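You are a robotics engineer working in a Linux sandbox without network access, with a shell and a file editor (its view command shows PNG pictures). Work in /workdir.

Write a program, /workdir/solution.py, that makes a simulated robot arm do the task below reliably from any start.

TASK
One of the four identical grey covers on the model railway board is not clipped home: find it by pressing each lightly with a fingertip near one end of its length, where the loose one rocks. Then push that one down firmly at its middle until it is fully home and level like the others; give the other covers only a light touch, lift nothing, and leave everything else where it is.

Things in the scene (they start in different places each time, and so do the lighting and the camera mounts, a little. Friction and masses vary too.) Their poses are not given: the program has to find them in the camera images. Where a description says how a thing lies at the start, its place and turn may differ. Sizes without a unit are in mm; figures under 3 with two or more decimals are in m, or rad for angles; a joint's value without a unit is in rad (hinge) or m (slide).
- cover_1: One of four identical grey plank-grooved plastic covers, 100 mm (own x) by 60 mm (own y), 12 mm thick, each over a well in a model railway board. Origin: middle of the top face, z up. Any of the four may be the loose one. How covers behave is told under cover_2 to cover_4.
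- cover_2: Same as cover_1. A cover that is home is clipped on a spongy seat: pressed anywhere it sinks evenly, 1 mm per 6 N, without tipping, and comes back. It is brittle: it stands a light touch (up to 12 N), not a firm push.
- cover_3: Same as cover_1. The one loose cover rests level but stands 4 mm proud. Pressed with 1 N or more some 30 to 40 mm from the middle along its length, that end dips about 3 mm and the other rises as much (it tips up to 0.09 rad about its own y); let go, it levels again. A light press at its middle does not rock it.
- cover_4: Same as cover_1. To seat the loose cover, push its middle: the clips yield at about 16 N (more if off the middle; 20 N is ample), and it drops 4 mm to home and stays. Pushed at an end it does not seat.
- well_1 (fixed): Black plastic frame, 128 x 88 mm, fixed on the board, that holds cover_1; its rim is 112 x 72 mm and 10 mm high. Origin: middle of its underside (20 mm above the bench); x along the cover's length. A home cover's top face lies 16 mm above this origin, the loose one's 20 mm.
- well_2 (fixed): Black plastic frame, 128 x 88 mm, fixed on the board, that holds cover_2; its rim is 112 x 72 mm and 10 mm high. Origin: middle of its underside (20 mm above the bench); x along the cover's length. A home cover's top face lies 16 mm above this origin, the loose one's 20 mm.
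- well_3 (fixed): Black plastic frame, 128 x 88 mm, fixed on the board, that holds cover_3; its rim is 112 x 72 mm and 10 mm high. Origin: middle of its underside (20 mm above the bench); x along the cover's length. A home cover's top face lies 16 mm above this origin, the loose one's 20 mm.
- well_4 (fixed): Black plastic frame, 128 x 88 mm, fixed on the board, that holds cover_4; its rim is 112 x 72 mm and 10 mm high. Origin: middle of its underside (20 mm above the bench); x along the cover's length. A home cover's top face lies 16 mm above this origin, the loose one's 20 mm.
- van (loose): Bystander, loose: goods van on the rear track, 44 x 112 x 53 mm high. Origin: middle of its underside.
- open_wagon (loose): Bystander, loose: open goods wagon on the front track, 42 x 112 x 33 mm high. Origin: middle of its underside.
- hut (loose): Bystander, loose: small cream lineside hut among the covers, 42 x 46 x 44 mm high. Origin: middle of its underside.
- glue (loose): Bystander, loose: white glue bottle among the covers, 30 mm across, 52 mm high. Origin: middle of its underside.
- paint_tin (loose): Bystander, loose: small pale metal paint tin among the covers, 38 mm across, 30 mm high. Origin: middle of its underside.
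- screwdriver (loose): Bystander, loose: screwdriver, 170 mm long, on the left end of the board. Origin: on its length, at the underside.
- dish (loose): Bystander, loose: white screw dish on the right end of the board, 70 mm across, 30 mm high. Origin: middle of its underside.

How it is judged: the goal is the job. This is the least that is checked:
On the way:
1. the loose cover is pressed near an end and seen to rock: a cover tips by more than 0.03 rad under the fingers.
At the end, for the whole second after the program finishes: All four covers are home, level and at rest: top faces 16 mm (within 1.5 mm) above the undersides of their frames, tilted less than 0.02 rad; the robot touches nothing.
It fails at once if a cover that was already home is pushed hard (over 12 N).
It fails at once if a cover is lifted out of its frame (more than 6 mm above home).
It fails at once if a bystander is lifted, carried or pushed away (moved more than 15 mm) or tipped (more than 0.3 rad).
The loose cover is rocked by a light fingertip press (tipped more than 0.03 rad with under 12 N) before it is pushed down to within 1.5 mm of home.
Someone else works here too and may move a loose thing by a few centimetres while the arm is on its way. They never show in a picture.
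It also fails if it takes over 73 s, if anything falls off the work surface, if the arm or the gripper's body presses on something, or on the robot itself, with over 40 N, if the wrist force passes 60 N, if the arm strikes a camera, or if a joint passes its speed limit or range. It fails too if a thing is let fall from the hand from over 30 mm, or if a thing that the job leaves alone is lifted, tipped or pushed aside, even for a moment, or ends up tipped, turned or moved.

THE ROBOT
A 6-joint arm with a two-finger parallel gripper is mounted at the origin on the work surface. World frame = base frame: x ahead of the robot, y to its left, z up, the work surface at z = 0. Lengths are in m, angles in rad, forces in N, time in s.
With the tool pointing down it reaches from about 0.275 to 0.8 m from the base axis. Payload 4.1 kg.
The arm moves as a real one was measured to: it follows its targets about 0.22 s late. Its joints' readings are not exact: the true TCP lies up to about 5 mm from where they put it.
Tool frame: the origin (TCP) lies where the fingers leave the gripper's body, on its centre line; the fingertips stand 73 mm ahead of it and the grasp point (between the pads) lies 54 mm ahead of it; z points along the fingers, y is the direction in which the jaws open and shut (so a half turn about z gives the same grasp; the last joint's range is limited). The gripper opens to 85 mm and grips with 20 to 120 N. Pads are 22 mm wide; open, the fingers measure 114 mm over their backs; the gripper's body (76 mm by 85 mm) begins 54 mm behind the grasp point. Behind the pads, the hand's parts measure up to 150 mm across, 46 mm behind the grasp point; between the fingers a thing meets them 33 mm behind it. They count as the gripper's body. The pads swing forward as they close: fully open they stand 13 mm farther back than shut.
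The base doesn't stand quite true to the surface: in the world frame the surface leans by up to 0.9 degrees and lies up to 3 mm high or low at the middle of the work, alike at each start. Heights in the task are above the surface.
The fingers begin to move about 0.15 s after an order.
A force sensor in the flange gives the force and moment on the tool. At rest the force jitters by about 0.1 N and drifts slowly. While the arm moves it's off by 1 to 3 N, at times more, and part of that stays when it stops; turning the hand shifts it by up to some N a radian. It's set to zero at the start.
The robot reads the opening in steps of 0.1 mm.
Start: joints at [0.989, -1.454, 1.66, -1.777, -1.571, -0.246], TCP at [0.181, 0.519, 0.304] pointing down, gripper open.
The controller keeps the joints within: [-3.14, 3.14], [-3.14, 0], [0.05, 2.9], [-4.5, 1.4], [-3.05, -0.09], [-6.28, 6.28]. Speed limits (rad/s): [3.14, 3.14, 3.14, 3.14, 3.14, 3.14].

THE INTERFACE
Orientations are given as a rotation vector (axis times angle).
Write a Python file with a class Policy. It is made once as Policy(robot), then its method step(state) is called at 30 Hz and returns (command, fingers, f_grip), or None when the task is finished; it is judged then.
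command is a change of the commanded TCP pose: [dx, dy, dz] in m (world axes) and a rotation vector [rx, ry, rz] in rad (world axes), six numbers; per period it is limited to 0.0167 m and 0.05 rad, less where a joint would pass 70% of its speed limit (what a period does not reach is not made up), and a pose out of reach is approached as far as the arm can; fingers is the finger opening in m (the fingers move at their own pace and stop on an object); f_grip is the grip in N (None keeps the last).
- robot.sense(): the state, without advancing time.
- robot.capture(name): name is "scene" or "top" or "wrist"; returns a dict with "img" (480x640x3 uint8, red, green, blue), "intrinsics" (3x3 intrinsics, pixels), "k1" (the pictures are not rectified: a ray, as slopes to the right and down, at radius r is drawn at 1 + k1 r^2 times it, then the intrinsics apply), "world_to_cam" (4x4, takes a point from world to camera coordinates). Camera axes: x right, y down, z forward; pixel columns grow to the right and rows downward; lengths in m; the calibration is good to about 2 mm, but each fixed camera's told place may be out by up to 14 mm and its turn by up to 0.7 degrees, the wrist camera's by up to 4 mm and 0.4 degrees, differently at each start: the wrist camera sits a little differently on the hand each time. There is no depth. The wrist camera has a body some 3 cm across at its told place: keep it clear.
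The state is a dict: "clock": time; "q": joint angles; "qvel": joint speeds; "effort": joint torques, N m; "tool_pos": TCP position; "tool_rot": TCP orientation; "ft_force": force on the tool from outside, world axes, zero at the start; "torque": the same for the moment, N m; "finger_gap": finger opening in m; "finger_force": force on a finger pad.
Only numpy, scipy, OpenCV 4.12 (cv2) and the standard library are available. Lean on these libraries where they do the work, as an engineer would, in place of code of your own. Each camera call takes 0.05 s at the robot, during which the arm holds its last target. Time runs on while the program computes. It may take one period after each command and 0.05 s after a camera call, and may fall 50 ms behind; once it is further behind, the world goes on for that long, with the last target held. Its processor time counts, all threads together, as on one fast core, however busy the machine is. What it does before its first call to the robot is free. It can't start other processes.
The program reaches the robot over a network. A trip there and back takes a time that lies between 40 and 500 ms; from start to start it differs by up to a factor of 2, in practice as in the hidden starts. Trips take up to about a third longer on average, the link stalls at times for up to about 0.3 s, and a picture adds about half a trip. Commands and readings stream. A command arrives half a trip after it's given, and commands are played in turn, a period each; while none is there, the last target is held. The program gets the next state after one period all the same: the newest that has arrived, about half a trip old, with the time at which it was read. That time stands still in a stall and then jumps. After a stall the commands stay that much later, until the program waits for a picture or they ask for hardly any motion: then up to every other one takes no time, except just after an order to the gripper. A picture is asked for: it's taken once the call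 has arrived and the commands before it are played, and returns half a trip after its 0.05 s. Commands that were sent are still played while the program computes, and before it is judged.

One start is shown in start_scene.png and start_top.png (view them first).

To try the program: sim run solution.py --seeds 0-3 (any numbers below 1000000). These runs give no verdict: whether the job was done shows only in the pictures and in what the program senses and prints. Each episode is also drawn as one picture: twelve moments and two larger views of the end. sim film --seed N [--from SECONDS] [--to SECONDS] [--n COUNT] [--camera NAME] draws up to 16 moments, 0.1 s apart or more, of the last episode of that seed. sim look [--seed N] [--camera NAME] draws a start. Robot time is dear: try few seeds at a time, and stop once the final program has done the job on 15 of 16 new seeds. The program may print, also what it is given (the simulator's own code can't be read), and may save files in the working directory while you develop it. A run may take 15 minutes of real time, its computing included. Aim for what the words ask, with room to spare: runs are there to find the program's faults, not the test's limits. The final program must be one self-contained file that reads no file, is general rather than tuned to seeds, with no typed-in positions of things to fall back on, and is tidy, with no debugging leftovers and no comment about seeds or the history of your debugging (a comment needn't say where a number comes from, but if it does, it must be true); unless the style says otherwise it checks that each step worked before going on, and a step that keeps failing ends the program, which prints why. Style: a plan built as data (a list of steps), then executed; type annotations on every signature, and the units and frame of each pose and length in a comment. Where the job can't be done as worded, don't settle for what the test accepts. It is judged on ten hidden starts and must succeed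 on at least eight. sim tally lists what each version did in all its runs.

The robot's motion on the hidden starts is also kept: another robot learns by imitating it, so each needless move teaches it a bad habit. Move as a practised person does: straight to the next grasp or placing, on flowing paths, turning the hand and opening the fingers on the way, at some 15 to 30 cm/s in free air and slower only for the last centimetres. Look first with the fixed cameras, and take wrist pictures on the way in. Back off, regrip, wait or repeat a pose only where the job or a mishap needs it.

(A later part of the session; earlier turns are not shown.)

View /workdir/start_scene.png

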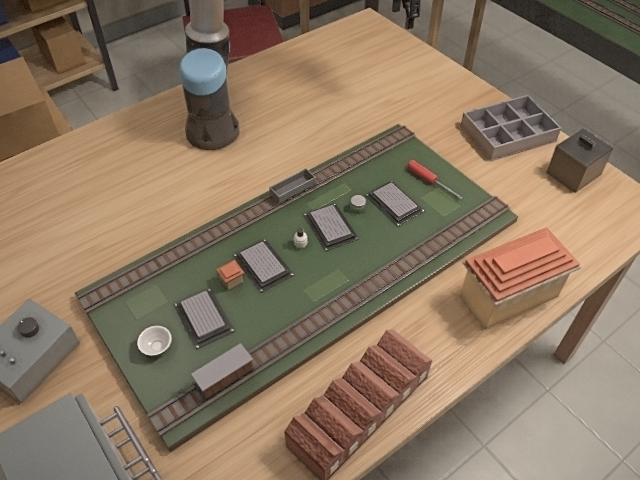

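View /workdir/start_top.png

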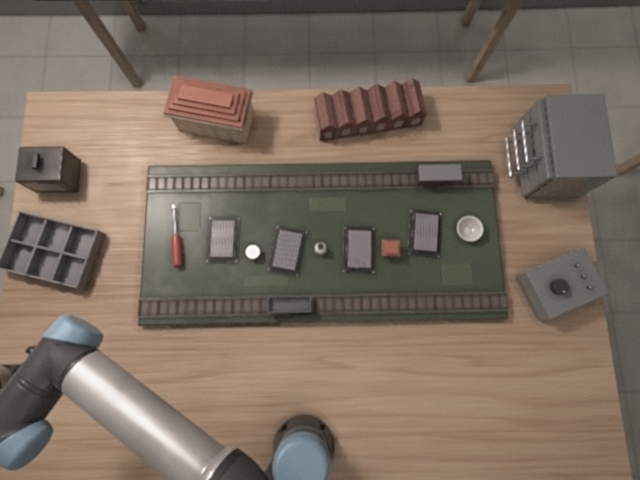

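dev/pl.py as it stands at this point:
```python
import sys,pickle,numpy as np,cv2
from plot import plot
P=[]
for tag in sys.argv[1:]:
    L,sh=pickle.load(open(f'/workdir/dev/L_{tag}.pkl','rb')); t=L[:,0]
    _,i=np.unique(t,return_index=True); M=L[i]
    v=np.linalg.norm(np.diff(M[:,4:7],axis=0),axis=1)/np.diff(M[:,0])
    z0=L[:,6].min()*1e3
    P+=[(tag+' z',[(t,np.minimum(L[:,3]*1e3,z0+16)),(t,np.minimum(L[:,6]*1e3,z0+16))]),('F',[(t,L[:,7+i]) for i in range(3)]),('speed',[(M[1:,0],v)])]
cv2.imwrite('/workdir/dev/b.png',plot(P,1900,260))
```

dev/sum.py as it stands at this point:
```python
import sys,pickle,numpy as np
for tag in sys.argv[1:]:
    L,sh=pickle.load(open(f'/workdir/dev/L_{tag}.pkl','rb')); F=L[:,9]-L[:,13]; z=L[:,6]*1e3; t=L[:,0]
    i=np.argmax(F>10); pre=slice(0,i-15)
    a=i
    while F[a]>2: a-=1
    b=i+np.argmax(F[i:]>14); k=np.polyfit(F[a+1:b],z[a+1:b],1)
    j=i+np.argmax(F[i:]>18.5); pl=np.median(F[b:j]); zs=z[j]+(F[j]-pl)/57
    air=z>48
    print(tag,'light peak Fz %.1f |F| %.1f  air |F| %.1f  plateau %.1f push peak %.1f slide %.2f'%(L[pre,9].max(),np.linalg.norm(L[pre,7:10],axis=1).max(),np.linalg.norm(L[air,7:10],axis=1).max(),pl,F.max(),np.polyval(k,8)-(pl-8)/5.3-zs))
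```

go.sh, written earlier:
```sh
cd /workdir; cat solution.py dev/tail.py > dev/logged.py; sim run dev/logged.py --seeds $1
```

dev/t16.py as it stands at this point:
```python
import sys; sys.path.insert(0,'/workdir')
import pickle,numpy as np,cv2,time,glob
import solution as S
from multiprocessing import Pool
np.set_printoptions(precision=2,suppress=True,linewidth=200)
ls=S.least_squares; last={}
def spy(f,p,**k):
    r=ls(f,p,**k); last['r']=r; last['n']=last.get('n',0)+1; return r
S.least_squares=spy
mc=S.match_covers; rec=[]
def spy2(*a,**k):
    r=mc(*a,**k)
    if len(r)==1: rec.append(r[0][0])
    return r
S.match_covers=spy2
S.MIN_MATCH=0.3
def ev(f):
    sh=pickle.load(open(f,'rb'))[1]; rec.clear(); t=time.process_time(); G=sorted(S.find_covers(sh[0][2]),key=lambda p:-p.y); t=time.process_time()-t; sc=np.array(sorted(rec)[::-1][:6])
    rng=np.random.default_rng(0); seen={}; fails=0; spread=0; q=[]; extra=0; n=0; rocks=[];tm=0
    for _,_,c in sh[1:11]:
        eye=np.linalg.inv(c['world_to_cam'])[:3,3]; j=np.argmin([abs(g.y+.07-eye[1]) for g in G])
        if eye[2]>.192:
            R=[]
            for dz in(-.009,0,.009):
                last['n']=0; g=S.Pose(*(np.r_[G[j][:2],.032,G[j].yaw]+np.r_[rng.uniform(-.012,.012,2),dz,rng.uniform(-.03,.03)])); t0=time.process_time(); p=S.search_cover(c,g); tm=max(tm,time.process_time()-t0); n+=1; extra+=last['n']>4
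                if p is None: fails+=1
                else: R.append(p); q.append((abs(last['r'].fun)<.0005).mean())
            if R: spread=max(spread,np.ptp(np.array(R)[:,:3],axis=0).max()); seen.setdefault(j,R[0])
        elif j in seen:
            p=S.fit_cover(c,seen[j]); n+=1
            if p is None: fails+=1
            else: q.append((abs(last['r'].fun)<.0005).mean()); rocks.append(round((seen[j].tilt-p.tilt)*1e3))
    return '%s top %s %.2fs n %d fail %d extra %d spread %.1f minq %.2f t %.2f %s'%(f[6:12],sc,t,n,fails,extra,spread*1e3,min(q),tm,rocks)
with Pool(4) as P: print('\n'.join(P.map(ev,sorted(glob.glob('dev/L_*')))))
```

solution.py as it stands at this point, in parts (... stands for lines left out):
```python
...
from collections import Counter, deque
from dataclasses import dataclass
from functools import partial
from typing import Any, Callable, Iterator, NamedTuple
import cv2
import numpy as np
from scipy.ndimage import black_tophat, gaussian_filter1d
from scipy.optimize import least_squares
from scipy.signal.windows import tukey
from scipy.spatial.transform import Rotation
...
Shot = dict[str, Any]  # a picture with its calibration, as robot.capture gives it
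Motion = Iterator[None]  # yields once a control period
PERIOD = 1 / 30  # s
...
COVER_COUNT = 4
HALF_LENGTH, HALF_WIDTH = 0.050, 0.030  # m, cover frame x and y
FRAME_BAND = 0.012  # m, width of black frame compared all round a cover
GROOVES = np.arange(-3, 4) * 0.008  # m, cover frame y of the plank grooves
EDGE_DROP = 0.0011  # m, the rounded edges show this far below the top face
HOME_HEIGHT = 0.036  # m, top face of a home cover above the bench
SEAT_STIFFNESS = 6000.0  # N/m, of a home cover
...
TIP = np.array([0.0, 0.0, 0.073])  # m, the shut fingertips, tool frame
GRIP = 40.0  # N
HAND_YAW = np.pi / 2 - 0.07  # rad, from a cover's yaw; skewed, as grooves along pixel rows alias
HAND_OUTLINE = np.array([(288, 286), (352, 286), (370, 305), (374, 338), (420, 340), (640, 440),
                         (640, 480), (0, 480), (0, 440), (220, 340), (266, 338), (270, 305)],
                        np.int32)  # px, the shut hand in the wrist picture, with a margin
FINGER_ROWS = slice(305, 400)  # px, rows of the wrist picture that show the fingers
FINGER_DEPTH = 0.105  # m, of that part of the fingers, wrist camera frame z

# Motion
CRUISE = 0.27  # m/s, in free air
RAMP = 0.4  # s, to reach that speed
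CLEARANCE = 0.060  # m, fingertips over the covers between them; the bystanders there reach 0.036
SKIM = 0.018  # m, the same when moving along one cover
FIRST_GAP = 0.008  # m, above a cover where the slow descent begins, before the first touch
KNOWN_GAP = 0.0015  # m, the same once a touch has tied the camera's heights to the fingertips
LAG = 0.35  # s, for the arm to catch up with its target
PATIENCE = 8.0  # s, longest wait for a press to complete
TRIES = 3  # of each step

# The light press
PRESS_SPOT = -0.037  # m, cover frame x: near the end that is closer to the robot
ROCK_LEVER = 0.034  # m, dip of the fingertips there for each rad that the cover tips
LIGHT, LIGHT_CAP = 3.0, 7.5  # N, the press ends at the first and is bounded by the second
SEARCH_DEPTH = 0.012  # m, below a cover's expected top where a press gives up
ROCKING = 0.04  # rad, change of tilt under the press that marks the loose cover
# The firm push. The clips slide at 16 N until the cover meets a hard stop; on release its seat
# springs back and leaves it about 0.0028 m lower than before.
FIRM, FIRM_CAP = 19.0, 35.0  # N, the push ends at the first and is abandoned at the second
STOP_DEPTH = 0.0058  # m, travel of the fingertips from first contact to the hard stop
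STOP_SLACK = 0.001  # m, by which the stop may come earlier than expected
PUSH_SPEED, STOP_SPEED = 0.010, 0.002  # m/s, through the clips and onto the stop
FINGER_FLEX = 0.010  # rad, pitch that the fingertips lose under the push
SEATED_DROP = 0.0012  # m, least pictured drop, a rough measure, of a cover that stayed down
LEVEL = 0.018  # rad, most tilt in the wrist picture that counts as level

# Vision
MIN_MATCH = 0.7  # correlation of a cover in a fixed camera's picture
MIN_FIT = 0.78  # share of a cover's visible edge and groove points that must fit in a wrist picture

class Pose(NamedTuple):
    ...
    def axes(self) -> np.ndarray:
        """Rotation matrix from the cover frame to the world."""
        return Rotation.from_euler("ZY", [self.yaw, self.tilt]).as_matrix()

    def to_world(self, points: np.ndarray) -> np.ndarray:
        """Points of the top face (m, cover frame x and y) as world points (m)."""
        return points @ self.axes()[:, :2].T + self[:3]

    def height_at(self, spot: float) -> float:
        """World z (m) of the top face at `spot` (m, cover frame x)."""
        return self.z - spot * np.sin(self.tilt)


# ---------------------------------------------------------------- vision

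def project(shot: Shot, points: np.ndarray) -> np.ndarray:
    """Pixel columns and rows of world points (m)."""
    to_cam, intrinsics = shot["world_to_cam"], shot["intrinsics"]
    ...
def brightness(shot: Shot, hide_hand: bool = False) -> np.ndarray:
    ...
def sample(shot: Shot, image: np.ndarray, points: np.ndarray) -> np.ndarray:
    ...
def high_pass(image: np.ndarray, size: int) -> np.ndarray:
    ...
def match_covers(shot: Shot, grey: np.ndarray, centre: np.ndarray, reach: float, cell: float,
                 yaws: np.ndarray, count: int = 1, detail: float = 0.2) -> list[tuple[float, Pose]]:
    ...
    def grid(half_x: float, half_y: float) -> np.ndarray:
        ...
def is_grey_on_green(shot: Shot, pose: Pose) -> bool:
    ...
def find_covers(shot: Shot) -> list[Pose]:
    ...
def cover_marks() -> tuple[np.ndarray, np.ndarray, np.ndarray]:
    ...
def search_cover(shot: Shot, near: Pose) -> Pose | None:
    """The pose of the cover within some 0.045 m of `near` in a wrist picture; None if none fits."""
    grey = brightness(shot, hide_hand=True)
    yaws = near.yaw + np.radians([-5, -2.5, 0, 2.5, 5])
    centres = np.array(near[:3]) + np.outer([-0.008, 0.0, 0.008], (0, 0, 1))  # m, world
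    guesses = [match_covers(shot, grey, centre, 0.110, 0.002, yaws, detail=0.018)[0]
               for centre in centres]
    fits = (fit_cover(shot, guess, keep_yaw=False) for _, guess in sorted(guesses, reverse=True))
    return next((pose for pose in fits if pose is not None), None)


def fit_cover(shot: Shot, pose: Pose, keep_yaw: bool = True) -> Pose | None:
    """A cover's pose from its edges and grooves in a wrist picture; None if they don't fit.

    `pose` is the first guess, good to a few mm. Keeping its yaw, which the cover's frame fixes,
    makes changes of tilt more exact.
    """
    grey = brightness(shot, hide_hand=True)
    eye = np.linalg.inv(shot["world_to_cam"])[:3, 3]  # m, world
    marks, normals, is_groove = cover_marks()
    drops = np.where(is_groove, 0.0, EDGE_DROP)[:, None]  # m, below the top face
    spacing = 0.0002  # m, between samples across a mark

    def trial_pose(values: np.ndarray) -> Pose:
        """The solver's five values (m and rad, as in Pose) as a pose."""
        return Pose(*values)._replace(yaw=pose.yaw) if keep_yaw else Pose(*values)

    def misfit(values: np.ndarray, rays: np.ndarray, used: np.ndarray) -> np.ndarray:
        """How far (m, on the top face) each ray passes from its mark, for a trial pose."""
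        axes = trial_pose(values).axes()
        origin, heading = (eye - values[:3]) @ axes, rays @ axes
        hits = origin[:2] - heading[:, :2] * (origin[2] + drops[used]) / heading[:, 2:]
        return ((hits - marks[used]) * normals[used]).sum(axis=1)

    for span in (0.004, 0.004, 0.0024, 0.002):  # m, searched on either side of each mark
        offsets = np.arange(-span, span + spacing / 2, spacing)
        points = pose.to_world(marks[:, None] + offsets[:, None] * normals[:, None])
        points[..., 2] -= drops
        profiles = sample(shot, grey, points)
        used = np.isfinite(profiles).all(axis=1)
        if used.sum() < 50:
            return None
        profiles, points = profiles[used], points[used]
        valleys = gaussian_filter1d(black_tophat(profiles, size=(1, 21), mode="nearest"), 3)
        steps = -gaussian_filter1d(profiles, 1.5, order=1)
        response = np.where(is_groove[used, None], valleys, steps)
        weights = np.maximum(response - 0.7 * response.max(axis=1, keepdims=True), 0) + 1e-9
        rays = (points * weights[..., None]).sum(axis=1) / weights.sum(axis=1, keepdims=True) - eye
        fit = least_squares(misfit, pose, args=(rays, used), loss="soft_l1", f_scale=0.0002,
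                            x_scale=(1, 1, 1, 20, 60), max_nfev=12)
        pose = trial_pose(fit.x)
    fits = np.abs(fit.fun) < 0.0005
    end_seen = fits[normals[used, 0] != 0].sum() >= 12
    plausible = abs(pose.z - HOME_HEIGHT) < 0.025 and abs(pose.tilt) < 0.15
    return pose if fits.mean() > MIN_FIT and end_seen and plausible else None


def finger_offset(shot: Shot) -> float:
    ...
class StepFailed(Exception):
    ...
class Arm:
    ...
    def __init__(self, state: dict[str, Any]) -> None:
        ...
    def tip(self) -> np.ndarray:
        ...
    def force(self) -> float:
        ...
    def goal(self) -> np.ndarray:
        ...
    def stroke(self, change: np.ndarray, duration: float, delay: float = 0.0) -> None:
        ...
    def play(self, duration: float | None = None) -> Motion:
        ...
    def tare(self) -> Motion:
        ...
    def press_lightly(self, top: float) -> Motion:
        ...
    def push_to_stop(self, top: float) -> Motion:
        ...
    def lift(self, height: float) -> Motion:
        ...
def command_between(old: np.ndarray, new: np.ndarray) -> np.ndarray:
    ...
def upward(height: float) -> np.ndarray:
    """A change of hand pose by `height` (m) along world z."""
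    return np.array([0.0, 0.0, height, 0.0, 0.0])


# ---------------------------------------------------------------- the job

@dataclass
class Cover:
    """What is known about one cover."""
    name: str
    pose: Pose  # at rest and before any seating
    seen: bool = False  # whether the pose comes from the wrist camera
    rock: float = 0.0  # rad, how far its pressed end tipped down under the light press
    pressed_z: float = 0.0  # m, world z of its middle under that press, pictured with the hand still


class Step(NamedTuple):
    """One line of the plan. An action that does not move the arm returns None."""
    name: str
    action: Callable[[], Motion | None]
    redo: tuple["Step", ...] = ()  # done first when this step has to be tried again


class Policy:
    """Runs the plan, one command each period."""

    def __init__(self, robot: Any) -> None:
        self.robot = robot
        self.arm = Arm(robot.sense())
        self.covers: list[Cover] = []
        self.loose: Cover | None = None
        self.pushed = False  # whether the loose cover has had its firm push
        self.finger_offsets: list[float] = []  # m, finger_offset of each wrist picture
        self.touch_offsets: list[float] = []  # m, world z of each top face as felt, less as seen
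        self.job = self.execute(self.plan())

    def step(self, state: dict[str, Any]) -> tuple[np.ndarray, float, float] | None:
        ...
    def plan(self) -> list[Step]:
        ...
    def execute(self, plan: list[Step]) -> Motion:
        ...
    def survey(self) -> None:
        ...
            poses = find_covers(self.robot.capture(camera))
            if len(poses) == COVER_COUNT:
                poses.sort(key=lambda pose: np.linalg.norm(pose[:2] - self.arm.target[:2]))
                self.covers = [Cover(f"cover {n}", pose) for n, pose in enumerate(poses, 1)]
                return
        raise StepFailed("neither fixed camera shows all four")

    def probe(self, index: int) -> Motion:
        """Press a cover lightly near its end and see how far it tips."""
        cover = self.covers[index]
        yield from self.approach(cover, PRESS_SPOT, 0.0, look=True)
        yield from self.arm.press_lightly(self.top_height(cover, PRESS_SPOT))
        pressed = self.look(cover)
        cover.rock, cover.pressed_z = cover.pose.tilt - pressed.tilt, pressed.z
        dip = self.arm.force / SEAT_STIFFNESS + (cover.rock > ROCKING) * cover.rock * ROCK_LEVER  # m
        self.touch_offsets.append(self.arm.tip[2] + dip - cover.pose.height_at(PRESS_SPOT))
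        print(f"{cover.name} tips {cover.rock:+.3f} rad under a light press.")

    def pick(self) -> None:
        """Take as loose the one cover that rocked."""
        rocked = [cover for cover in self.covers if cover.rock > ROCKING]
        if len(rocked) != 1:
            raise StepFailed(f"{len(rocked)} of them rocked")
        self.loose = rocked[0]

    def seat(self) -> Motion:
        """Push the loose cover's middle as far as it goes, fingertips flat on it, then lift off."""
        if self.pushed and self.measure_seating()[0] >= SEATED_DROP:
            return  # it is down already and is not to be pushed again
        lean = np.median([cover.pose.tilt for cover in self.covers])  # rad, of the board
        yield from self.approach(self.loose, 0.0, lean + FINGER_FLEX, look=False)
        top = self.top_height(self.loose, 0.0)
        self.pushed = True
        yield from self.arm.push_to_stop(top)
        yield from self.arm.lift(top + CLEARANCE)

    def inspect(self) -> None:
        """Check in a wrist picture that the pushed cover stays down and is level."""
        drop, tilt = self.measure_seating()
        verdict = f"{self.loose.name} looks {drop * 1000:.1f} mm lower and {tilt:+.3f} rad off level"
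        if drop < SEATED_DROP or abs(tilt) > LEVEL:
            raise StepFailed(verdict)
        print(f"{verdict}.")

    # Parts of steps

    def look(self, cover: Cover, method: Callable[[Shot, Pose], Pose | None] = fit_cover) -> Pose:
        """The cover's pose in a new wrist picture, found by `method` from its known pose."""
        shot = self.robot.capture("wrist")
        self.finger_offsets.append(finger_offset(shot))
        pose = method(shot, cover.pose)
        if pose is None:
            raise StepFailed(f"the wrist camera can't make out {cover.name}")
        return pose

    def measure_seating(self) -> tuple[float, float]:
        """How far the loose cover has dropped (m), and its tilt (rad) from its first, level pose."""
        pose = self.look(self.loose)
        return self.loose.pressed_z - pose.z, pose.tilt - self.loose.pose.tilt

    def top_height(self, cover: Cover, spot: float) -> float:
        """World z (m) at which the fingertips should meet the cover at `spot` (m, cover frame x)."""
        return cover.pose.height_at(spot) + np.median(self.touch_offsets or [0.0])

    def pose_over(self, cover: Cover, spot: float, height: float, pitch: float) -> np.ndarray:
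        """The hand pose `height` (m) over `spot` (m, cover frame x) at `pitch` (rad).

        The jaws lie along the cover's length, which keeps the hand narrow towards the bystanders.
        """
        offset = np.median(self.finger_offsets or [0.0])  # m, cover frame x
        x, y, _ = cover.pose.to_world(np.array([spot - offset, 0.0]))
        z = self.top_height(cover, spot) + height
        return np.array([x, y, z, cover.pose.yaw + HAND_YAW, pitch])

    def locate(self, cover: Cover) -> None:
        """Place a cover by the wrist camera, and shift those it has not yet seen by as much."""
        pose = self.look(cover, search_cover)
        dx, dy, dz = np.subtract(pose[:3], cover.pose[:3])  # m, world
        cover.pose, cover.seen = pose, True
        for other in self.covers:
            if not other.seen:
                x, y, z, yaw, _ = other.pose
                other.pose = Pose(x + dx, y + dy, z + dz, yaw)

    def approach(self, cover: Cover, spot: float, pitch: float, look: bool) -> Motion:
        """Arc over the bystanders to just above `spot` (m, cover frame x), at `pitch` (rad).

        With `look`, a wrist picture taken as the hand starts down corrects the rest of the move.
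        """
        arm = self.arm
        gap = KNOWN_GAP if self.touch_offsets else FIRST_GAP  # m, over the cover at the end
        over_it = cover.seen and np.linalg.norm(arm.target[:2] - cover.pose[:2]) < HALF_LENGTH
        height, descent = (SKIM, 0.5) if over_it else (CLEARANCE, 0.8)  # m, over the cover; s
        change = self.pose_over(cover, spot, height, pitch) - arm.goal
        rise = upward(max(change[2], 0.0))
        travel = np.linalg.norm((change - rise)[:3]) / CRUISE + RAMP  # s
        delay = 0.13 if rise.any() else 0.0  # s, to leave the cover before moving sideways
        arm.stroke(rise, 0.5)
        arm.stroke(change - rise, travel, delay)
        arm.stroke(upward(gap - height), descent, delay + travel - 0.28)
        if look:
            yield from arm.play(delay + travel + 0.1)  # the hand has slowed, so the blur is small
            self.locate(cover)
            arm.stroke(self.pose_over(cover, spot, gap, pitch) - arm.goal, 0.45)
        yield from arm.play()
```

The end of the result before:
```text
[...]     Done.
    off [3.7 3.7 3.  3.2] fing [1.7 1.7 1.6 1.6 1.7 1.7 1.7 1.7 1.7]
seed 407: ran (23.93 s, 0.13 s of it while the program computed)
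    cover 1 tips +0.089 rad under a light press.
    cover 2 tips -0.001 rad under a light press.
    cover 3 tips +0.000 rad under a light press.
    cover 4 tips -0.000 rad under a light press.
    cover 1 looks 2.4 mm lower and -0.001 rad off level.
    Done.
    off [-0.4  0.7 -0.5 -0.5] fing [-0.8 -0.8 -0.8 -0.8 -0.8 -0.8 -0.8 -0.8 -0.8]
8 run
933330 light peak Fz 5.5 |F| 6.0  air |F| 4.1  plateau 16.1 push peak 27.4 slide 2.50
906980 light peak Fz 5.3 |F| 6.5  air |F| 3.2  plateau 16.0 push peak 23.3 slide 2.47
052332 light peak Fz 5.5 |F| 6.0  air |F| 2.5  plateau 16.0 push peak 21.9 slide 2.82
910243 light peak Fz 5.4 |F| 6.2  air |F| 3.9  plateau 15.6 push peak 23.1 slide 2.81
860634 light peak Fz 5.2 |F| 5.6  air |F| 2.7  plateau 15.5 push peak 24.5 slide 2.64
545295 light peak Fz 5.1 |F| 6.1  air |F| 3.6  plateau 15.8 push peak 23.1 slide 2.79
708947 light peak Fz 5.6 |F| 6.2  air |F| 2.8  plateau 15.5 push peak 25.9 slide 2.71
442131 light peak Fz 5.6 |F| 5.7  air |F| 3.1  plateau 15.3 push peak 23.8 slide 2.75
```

```bash
cd /workdir; cat > dev/t17.py <<'E'
import sys; sys.path.insert(0,'/workdir')
import pickle,numpy as np,cv2
import solution as S
np.set_printoptions(precision=4,suppress=True,linewidth=200)
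ls=S.least_squares; last={}
def spy(f,p,**k):
    r=ls(f,p,**k); last['r']=r; last['a']=k['args']; return r
S.least_squares=spy
marks,normals,isg=S.cover_marks(); ims=[]
for arg in sys.argv[1:]:
    t,j,idx=arg.split(':'); sh=pickle.load(open(f'dev/L_{t}.pkl','rb'))[1]; G=sorted(S.find_covers(sh[0][2]),key=lambda p:-p.y); g=None; row=[]
    for i in map(int,idx.split(',')):
        c=sh[i][2]; p=S.search_cover(c,G[int(j)]._replace(z=.033)) if g is None else S.fit_cover(c,g); g=g or p
        rays,used=last['a']; f=last['r'].fun*1e3; m=marks[used]; n_=normals[used]
        gr=[np.median(f[q]) if (q:=isg[used]&(np.abs(m[:,1]-y)<1e-4)).any() else np.nan for y in S.GROOVES]
        ed=[np.median(f[s]) if s.any() else np.nan for s in (n_[:,0]==-1,n_[:,0]==1,n_[:,1]==-1)]
        print(t,i,np.array(p),np.round(gr,2),np.round(ed,2),(n_[:,0]==-1).sum(),np.linalg.inv(c['world_to_cam'])[:3,3])
        im=cv2.resize(c['img'][170:400,210:560],None,fx=1.85,fy=1.85)
        for q,e in zip(S.project(c,p.to_world(m)),f): cv2.circle(im,tuple(np.round((q+.5-[210,170])*1.85).astype(int).tolist()),1,(255,0,0) if abs(e)>.5 else (0,0,255),-1)
        row.append(im)
    ims.append(np.hstack(row))
cv2.imwrite('dev/a.png',np.vstack(ims)[...,::-1])
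E
python3 dev/t17.py 933330:1:3,4,9 442131:1:3,4,4 162787:3:7,8,9; python3 dev/pl.py 933330
```

View /workdir/dev/a.png

View /workdir/dev/b.png

```text
933330 3 [ 0.516   0.0541  0.0362 -0.0617 -0.0389] [-0.05 -0.06 -0.02 -0.07 -0.03  0.07  0.1 ] [-0.03 -0.1  -0.01] 15 [0.4926 0.1343 0.2302]
933330 4 [ 0.5155  0.0538  0.0347 -0.0617 -0.1235] [-0.13 -0.09 -0.12 -0.09 -0.05  0.03  0.16] [-0.16 -0.12 -0.8 ] 9 [0.4879 0.1278 0.1773]
933330 9 [ 0.515   0.0544  0.034  -0.0617 -0.0382] [-0.09 -0.09 -0.06 -0.02  0.04  0.06  0.09] [-0.05 -0.06 -0.41] 28 [0.5252 0.1255 0.2389]
442131 3 [0.5389 0.04   0.0328 0.2309 0.0085] [-0.04 -0.09 -0.07 -0.04 -0.03  0.02  0.07] [-0.03  0.   -0.19] 17 [0.4934 0.1097 0.2355]
442131 4 [0.5385 0.04   0.033  0.2309 0.0092] [ 0.11  0.   -0.02 -0.03 -0.02 -0.02  0.03] [ 0.    0.03 -0.05] 8 [0.4925 0.103  0.1757]
442131 4 [0.5385 0.04   0.033  0.2309 0.0092] [ 0.11  0.   -0.02 -0.03 -0.02 -0.02  0.03] [ 0.    0.03 -0.05] 8 [0.4925 0.103  0.1757]
162787 7 [ 0.5386 -0.3219  0.0316  0.2266  0.0254] [ 0.03  0.02 -0.03 -0.06 -0.04  0.01  0.03] [ 0.08  0.02 -0.12] 16 [ 0.489  -0.2534  0.2277]
162787 8 [ 0.5382 -0.3218  0.032   0.2266 -0.0659] [ 0.11  0.07  0.06 -0.   -0.01 -0.04 -0.05] [ 0.07 -0.   -0.22] 9 [ 0.4883 -0.2597  0.1737]
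162787 9 [ 0.538  -0.3226  0.0276  0.2266  0.0234] [-0.06 -0.12 -0.08 -0.07 -0.02  0.07  0.13] [-0.12 -0.04 -0.29] 28 [ 0.5289 -0.2509  0.2302]
```

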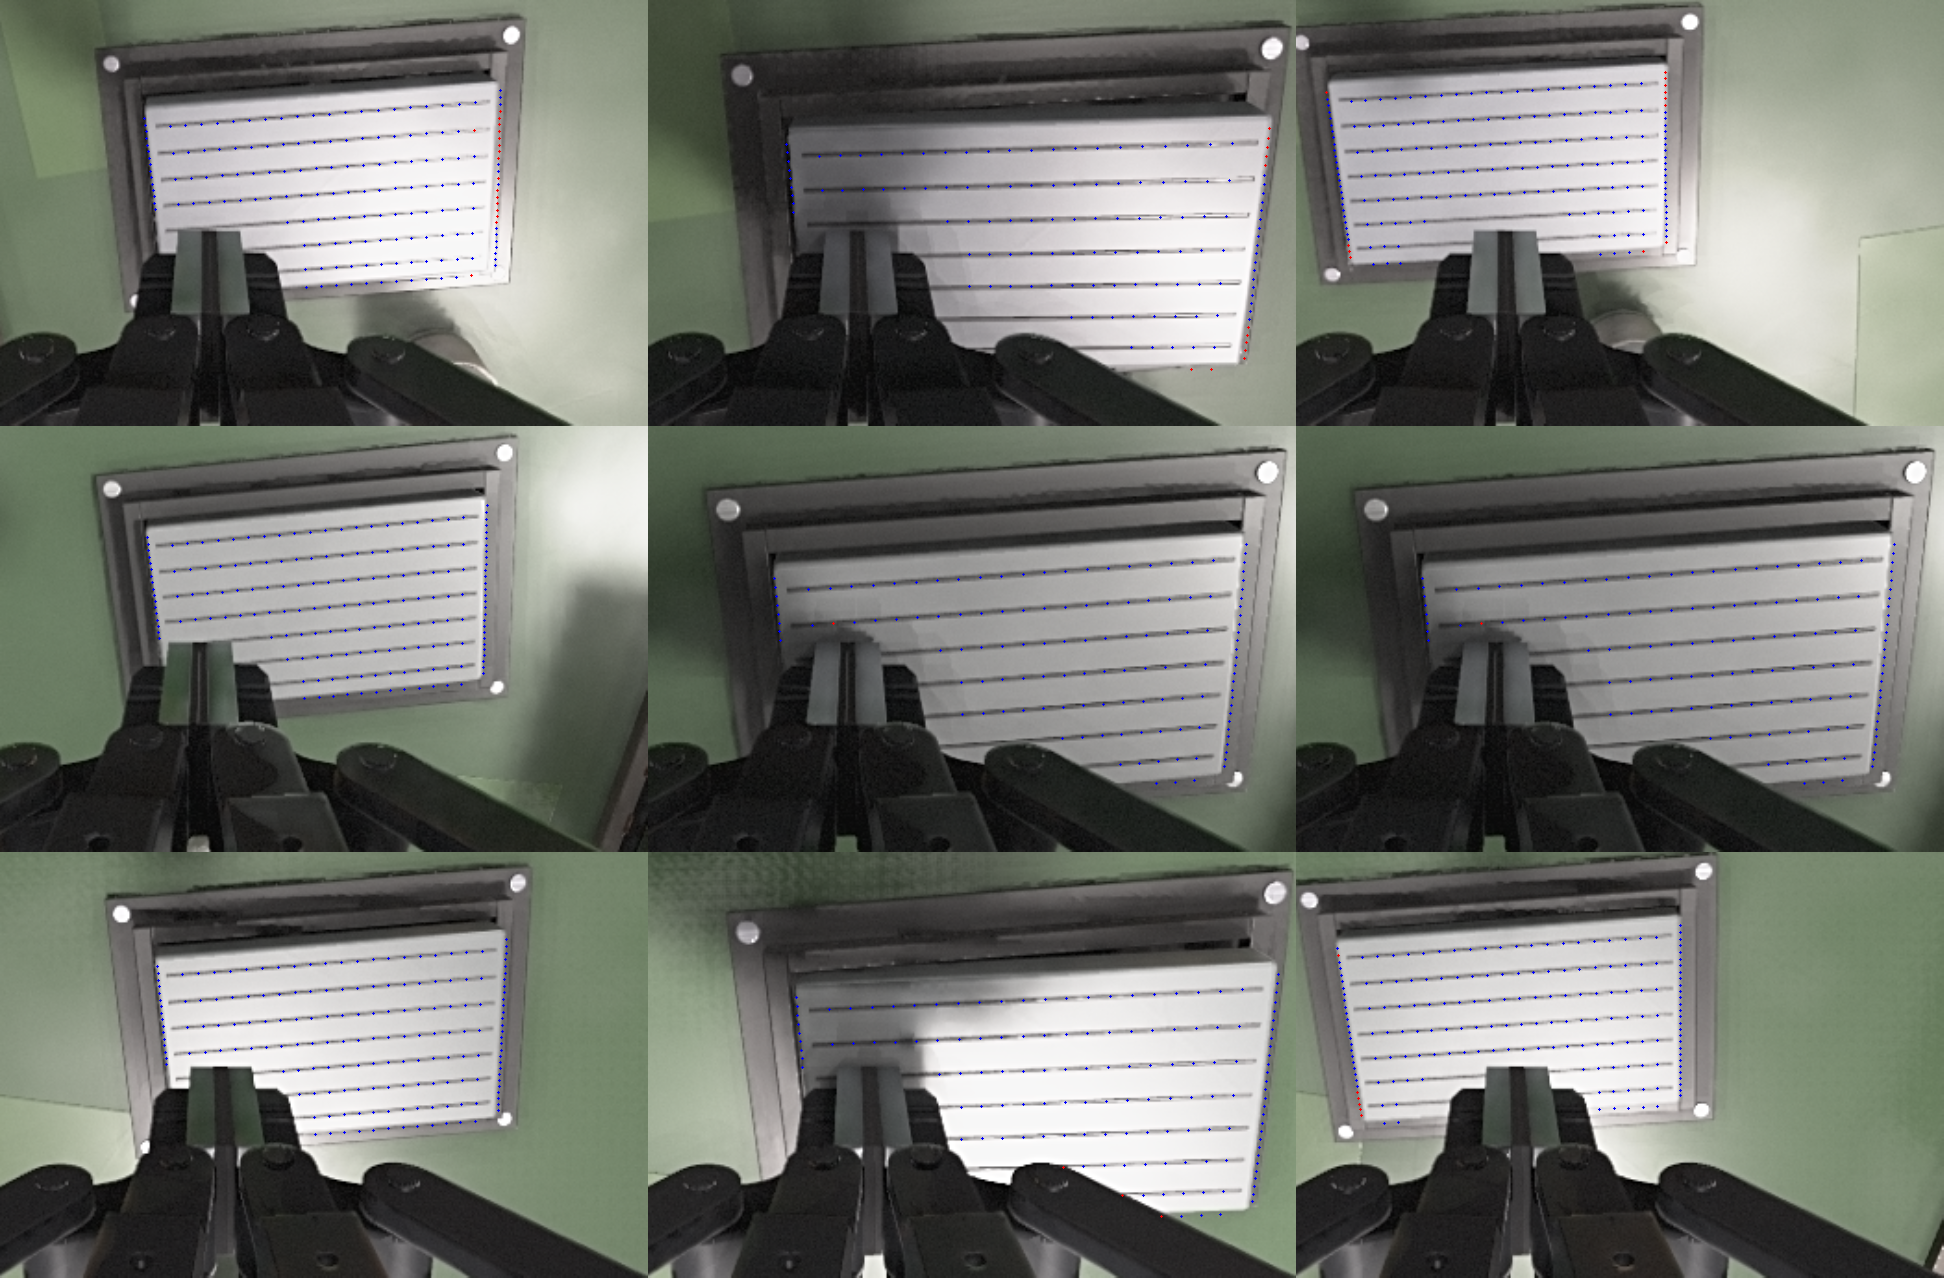

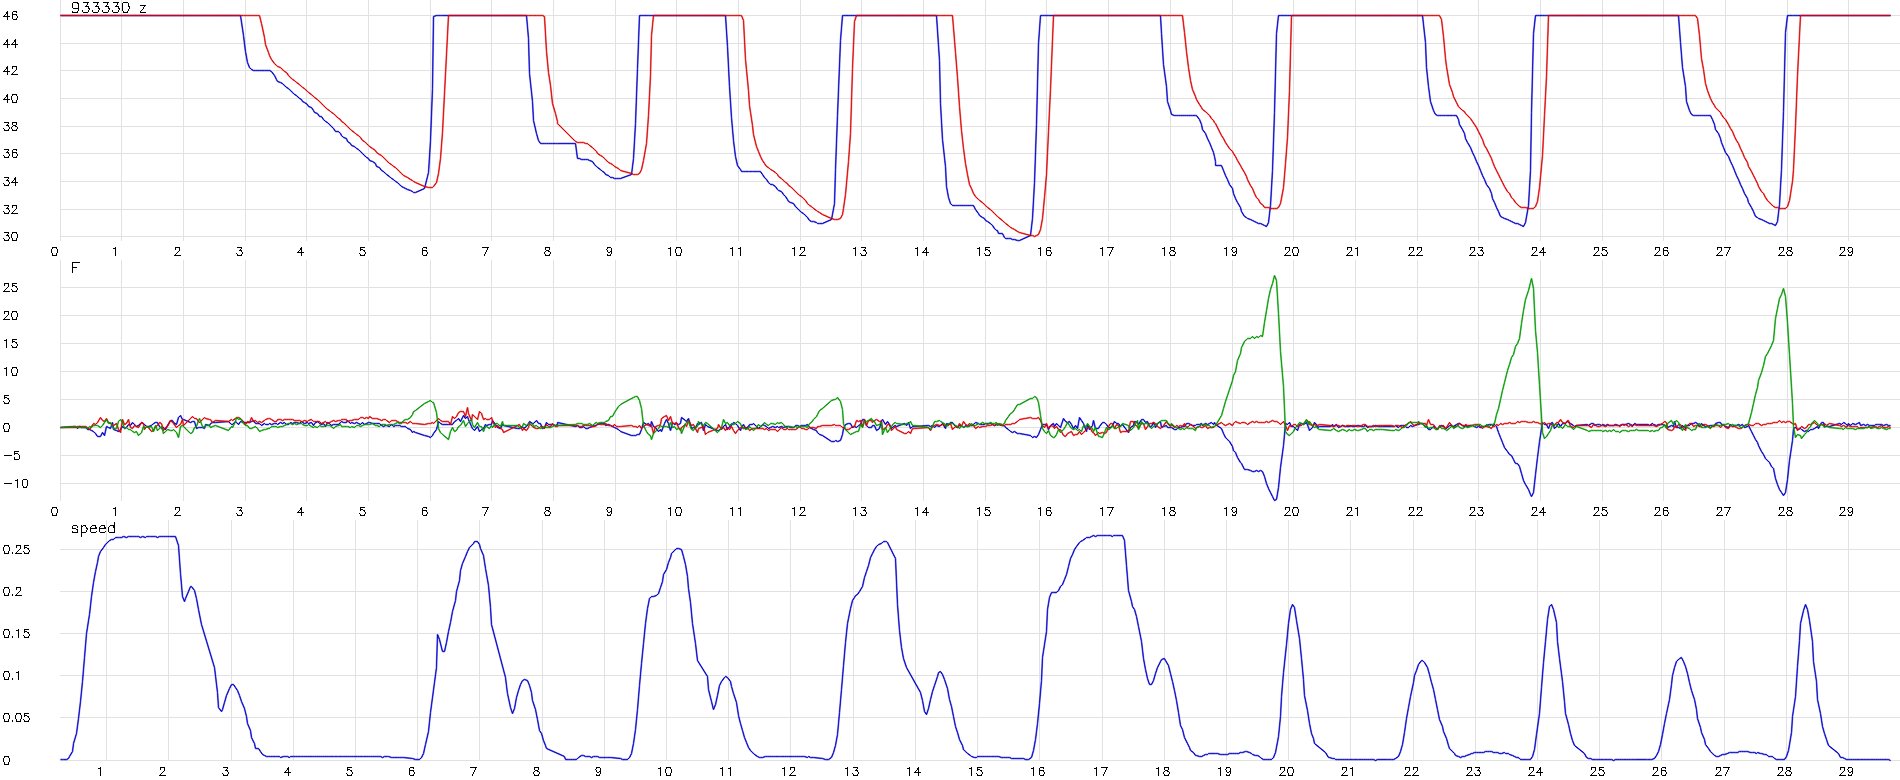

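```bash
cd /workdir; cp solution.py dev/prev.py; python3 - <<'E'
s=open('solution.py').read()
def rep(a,b):
    global s
    assert a in s,a
    s=s.replace(a,b)
rep('''"""The pose of the cover within some 0.045 m of `near` in a wrist picture; None if none fits."""''','''"""The resting, level cover within some 0.045 m of `near` in a wrist picture; None if none fits."""''')
rep("keep_yaw=False",'known=("tilt",)')
rep("keep_yaw: bool = True",'known: tuple[str, ...] = ("yaw",)')
rep('''    `pose` is the first guess, good to a few mm. Keeping its yaw, which the cover's frame fixes,
    makes changes of tilt more exact.''','''    `pose` is the first guess, good to a few mm, and its `known` fields are kept. Yaw and tilt look
    much alike from the wrist, so knowing one makes the other far more exact.''')
rep("Pose(*values)._replace(yaw=pose.yaw) if keep_yaw else Pose(*values)","Pose(*values)._replace(**{field: getattr(pose, field) for field in known})")
open('solution.py','w').write(s)
E
cat > dev/t18.py <<'E'
import sys; sys.path.insert(0,'/workdir')
import pickle,numpy as np,cv2,time,glob,types
from multiprocessing import Pool
np.set_printoptions(precision=1,suppress=True,linewidth=250)
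def load(f,reps):
    s=open(f).read()
    for a,b in reps:
        assert a in s,a
        s=s.replace(a,b)
    m=types.ModuleType('m'); sys.modules['m']=m; exec(s,m.__dict__); return m
S=load('solution.py',[]); D=[]
for f in sorted(glob.glob('dev/L_*')):
    if f[6:12] in '427492 577880 535332 353821 873650 222408 696538': continue
    L,sh=pickle.load(open(f,'rb')); F=L[:,9]-L[:,13]; felt=[]
    for j in range(4):
        i=np.flatnonzero(L[:,0]==sh[2+2*j][1])[-1]; felt.append(L[i,6]*1e3+F[i]/5.3)
    D.append((sh,sorted(map(tuple,S.find_covers(sh[0][2])),key=lambda p:-p[1]),np.array(felt)))
def ev(a):
    m=load(*a); drop=[];d2=[];tl=[];E=[];R=[];RL=[];fail=0
    for sh,G,felt in D:
        try:
            P=[m.search_cover(sh[1+2*j][2],m.Pose(*G[j][:2],.032,G[j][3])) for j in range(4)]
            V=[m.fit_cover(sh[2+2*j][2],P[j]) for j in range(4)]
            r=np.array([p.tilt-v.tilt for p,v in zip(P,V)]); j=r.argmax(); e=m.fit_cover(sh[-1][2],P[j])
            drop.append((V[j].z-e.z)*1e3); d2.append((P[j].z-e.z)*1e3); tl.append((e.tilt-P[j].tilt)*1e3)
        except (AttributeError,TypeError): fail+=1; continue
        o=felt+(r>.04)*r*34-np.array([p.height_at(-.037)*1e3 for p in P]); E.append(np.ptp(o)); RL.append(r[j]*1e3); R+=list(np.delete(r,j)*1e3)
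    f=lambda x:'%.2f±%.2f [%.1f %.1f]'%(np.mean(x),np.std(x),min(x),max(x))
    return 'n %d fail %d\n  drop %s  from rest %s tilt %s\n  offset spread %s home rock %s loose %s'%(len(D),fail,f(drop),f(d2),f(tl),f(E),f(R),f(RL))
ca=('loss="soft_l1"','loss="cauchy"'); ca2=('loss="soft_l1"','loss="soft_l1" if span > 0.003 else "cauchy"')
V={'prev':('dev/prev.py',[]),'level':('solution.py',[]),'cauchy':('solution.py',[ca]),'mix':('solution.py',[ca2])}
with Pool(4) as P:
    for k,r in zip(V,P.map(ev,V.values())): print(k,r)
E
OMP_NUM_THREADS=1 python3 dev/t18.py
```

```text
prev n 29 fail 0
  drop 2.68±0.75 [0.7 5.1]  from rest 2.65±0.60 [1.6 4.0] tilt -0.65±2.94 [-10.6 5.5]
  offset spread 0.76±0.52 [0.1 3.1] home rock 1.34±1.76 [-2.6 6.8] loose 89.52±3.00 [83.6 96.8]
level n 29 fail 0
  drop 2.27±0.64 [1.4 4.6]  from rest 1.99±0.62 [0.8 3.4] tilt 2.15±3.34 [-8.6 8.9]
  offset spread 0.91±0.84 [0.5 5.2] home rock -2.27±2.32 [-6.2 11.3] loose 85.21±3.18 [78.4 93.0]
cauchy n 29 fail 0
  drop 2.23±0.55 [1.4 4.0]  from rest 1.96±0.57 [0.8 3.1] tilt 2.39±3.57 [-7.6 9.9]
  offset spread 0.78±0.30 [0.4 2.0] home rock -2.25±1.96 [-7.8 4.3] loose 85.22±3.17 [76.8 91.1]
mix n 29 fail 0
  drop 2.23±0.55 [1.4 4.0]  from rest 1.96±0.57 [0.8 3.1] tilt 2.39±3.57 [-7.6 9.9]
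  offset spread 0.76±0.25 [0.4 1.6] home rock -2.21±1.90 [-7.5 4.3] loose 85.20±3.18 [76.8 91.1]
```

```bash
cd /workdir; python3 - <<'E'
s=open('solution.py').read()
def rep(a,b):
    global s
    assert a in s,a
    s=s.replace(a,b)
rep('''        fit = least_squares(misfit, pose, args=(rays, used), loss="soft_l1", f_scale=0.0002,''','''        loss = "soft_l1" if span > 0.003 else "cauchy"  # once close, ignore stray edges outright
        fit = least_squares(misfit, pose, args=(rays, used), loss=loss, f_scale=0.0002,''')
rep('''
    def height_at(self, spot: float) -> float:
        """World z (m) of the top face at `spot` (m, cover frame x)."""
        return self.z - spot * np.sin(self.tilt)
''','')
rep("KNOWN_GAP = 0.0015","KNOWN_GAP = 0.002"); rep("SEATED_DROP = 0.0012","SEATED_DROP = 0.001")
a=s.index("@dataclass"); b=s.index("class Step(")
s=s[:a]+'''@dataclass
class Cover:
    """What is known about one cover."""
    name: str
    pose: Pose  # at rest and before any seating, taken as level
    seen: bool = False  # whether the pose comes from the wrist camera
    pressed: Pose | None = None  # under the light press
    felt_z: float = 0.0  # m, world z of the fingertips where they first met it at PRESS_SPOT

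    @property
    def rock(self) -> float:
        """How far (rad) its pressed end tipped down under the light press."""
        return self.pose.tilt - self.pressed.tilt


'''+s[b:]
rep('''        self.job = self.execute''','''        self.leans: list[float] = []  # rad, tilt of each resting cover with the leaning surface
        self.job = self.execute''')
a=s.index("    def probe(")
s=s[:a]+'''    def probe(self, index: int) -> Motion:
        """Press a cover lightly near its end and see how far it tips."""
        cover = self.covers[index]
        yield from self.approach(cover, PRESS_SPOT)
        yield from self.arm.press_lightly(self.expected_top(cover))
        cover.pressed = self.look(cover)
        sink = self.arm.force / SEAT_STIFFNESS  # m
        cover.felt_z = self.arm.tip[2] + sink + (cover.rock > ROCKING) * cover.rock * ROCK_LEVER
        seen_z = min(cover.pose.z, cover.pressed.z + sink)  # m, world; the lower errs on the safe side
        self.touch_offsets.append(cover.felt_z - seen_z)
        print(f"{cover.name} tips {cover.rock:+.3f} rad under a light press.")

    def pick(self) -> None:
        """Take as loose the one cover that rocked."""
        rocked = [cover for cover in self.covers if cover.rock > ROCKING]
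        if len(rocked) != 1:
            raise StepFailed(f"{len(rocked)} of them rocked")
        self.loose = rocked[0]

    def seat(self) -> Motion:
        """Push the loose cover's middle as far as it goes, fingertips flat on it, then lift off."""
        if self.pushed and self.measure_seating()[0] >= SEATED_DROP:
            return  # it is down already and is not to be pushed again
        lean = np.median(self.leans or [0.0])  # rad, about the cover's y
        top = self.loose.felt_z + PRESS_SPOT * lean  # m, world z of its middle
        self.queue_arc(self.loose, self.pose_on(self.loose, 0.0, top, lean + FINGER_FLEX), KNOWN_GAP)
        yield from self.arm.play()
        self.pushed = True
        yield from self.arm.push_to_stop(top)
        yield from self.arm.lift(top + CLEARANCE)

    def inspect(self) -> None:
        """Check in a wrist picture that the pushed cover stays down and is level."""
        drop, tilt = self.measure_seating()
        verdict = f"{self.loose.name} looks {drop * 1000:.1f} mm lower and {tilt:+.3f} rad off level"
        if drop < SEATED_DROP or abs(tilt) > LEVEL:
            raise StepFailed(verdict)
        print(f"{verdict}.")

    # Seeing

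    def wrist_picture(self) -> Shot:
        """A new wrist picture; each also shows where the fingers are."""
        shot = self.robot.capture("wrist")
        self.finger_offsets.append(finger_offset(shot))
        return shot

    def locate(self, cover: Cover) -> None:
        """Place a resting cover by the wrist camera, and shift those not yet seen by as much."""
        shot = self.wrist_picture()
        pose = search_cover(shot, cover.pose)
        if pose is None:
            raise StepFailed(f"the wrist camera can't find {cover.name}")
        if (leaning := fit_cover(shot, pose, known=())) is not None:
            self.leans.append(leaning.tilt)
        dx, dy, dz = np.subtract(pose[:3], cover.pose[:3])  # m, world
        cover.pose, cover.seen = pose, True
        for other in self.covers:
            if not other.seen:
                x, y, z, yaw, _ = other.pose
                other.pose = Pose(x + dx, y + dy, z + dz, yaw)

    def look(self, cover: Cover) -> Pose:
        """The present pose of a cover that has been located."""
        pose = fit_cover(self.wrist_picture(), cover.pose)
        if pose is None:
            raise StepFailed(f"the wrist camera can't make out {cover.name}")
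        return pose

    def measure_seating(self) -> tuple[float, float]:
        """How far the loose cover has dropped (m) since its light press, and its tilt (rad)."""
        pose = self.look(self.loose)
        return self.loose.pressed.z - pose.z, pose.tilt

    # Moving

    def expected_top(self, cover: Cover) -> float:
        """World z (m) at which the fingertips should meet the cover, going by the pictures."""
        return cover.pose.z + np.median(self.touch_offsets or [0.0])

    def pose_on(self, cover: Cover, spot: float, top: float, pitch: float = 0.0) -> np.ndarray:
        """The hand pose that touches `spot` (m, cover frame x) at `top` (m, world z) and `pitch` (rad).

        The jaws lie along the cover's length, which keeps the hand narrow towards the bystanders.
        """
        offset = np.median(self.finger_offsets or [0.0])  # m, cover frame x
        x, y, _ = cover.pose.to_world(np.array([spot - offset, 0.0]))
        return np.array([x, y, top, cover.pose.yaw + HAND_YAW, pitch])

    def queue_arc(self, cover: Cover, touch: np.ndarray, gap: float) -> float:
        """Queue an arc, clear of the bystanders, that ends `gap` (m) above the hand pose `touch`.

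        Returns the time (s) after which only the descent remains.
        """
        arm = self.arm
        over_it = cover.seen and np.linalg.norm(arm.target[:2] - cover.pose[:2]) < HALF_LENGTH
        height, descent = (SKIM, 0.5) if over_it else (CLEARANCE, 0.8)  # m, over the cover; s
        change = touch + upward(height) - arm.goal
        rise = upward(max(change[2], 0.0))
        travel = np.linalg.norm((change - rise)[:3]) / CRUISE + RAMP  # s
        delay = 0.13 if rise.any() else 0.0  # s, to leave the cover before moving sideways
        arm.stroke(rise, 0.5)
        arm.stroke(change - rise, travel, delay)
        arm.stroke(upward(gap - height), descent, delay + travel - 0.28)
        return delay + travel

    def approach(self, cover: Cover, spot: float) -> Motion:
        """Arc to just above `spot` (m, cover frame x), correcting by a wrist picture on the way in."""
        gap = KNOWN_GAP if self.touch_offsets else FIRST_GAP  # m, over the cover at the end
        arrival = self.queue_arc(cover, self.pose_on(cover, spot, self.expected_top(cover)), gap)
        yield from self.arm.play(arrival + 0.1)  # the hand has slowed by then, so the blur is small
        self.locate(cover)
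        goal = self.pose_on(cover, spot, self.expected_top(cover)) + upward(gap)
        self.arm.stroke(goal - self.arm.goal, 0.45)
        yield from self.arm.play()
'''
open('solution.py','w').write(s)
E
awk 'length>105' solution.py; bash dev/go.sh 400 > dev/out0.txt; grep -vE "drawn|log|peaks|printed" dev/out0.txt; bash dev/go.sh 301 > dev/out1.txt; grep -vE "drawn|log|peaks|printed" dev/out1.txt;  python3 dev/sum.py 933330 222408
```

```text
        raise StepFailed(f"the push ended {(top - self.tip[2]) * 1000:.1f} mm down at {self.force:.0f} N")
seed 400: ran (23.65 s, 0.11 s of it while the program computed)
    cover 1 tips -0.002 rad under a light press.
    cover 2 tips +0.087 rad under a light press.
    cover 3 tips +0.006 rad under a light press.
    cover 4 tips -0.003 rad under a light press.
    cover 2 looks 2.0 mm lower and +0.001 rad off level.
    Done.
    off [2.1 2.2 1.5 3. ] fing [1.1 1.1 1.2 1.2 1.1 1.1 1.2 1.2 1.2]
1 run
seed 301: ran (21.72 s, 0.17 s of it while the program computed)
    cover 1 tips -0.007 rad under a light press.
    cover 2 tips +0.084 rad under a light press.
    cover 3 tips -0.006 rad under a light press.
    cover 4 tips -0.006 rad under a light press.
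    cover 2 looks 2.0 mm lower and +0.006 rad off level.
    Done.
    off [3.  4.3 4.7 4.7] fing [-0.8 -0.8 -0.8 -0.8 -0.8 -0.8 -0.8 -0.7 -0.8]
1 run
933330 light peak Fz 5.1 |F| 5.7  air |F| 3.9  plateau 16.0 push peak 23.8 slide 2.51
222408 light peak Fz 5.5 |F| 6.0  air |F| 2.4  plateau 16.1 push peak 27.3 slide 2.74
```

```bash
cd /workdir; python3 - <<'E'
s=open('solution.py').read()
s=s.replace("FIRST_GAP = 0.008","FIRST_GAP = 0.009")
s=s.replace('''        raise StepFailed(f"the push ended {(top - self.tip[2]) * 1000:.1f} mm down at {self.force:.0f} N")''','''        depth = top - self.tip[2]  # m
        raise StepFailed(f"the push ended {depth * 1000:.1f} mm down at {self.force:.0f} N")''')
open('solution.py','w').write(s)
E
cat > dev/exp4.py <<'E'

_Q = Policy
class Policy(_Q):
    def plan(s):
        return super().plan()[:6] + [Step('x', s.exp)]
    def gauge(s, top, pitch):
        a = s.arm
        a.stroke(s.pose_on(s.loose, 0, top + .001, pitch) - a.goal, .5); yield from a.play(1.2)
        f0 = []
        for _ in range(12): f0.append(a.state['ft_force'][2]); yield
        pic = np.mean([s.look(s.loose).z for _ in range(2)])
        yield from a.press_lightly(top); yield from a.play(.6); R = []
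        for _ in range(15): R.append(a.tip[2] + (a.state['ft_force'][2] - np.mean(f0)) / 5300); yield
        s.res.append((np.mean(R), pic))
    def exp(s):
        s.res = []; a = s.arm
        lean = np.median(s.leans); top = s.loose.felt_z + PRESS_SPOT * lean; pitch = lean + FINGER_FLEX
        s.queue_arc(s.loose, s.pose_on(s.loose, 0.0, top, pitch), KNOWN_GAP); yield from a.play()
        yield from s.gauge(top, pitch); yield from a.lift(top + .004)
        yield from a.push_to_stop(top); yield from a.lift(top + .004)
        yield from s.gauge(top, pitch); yield from a.lift(top + .03)
        print('DROP touch/picture', np.round(np.subtract(*s.res) * 1e3, 2), 'top err', round((s.res[0][0] - top) * 1e3, 2), 'lean', round(lean, 4))
E
cat solution.py dev/exp4.py > dev/logged.py; for s in 400-401 101; do sim run dev/logged.py --seeds $s | grep -E "^seed.*ran|DROP|Could|Error"; done
```

```text
seed 400: ran (33.63 s, 0.11 s of it while the program computed)
    DROP touch/picture [2.5  1.33] top err -0.65 lean 0.0007
seed 401: ran (32.52 s, 0.08 s of it while the program computed)
    DROP touch/picture [2.6  2.68] top err 0.71 lean 0.0317
seed 101: ran (30.62 s, 0.14 s of it while the program computed)
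    DROP touch/picture [2.54 2.58] top err 0.31 lean 0.0194
```

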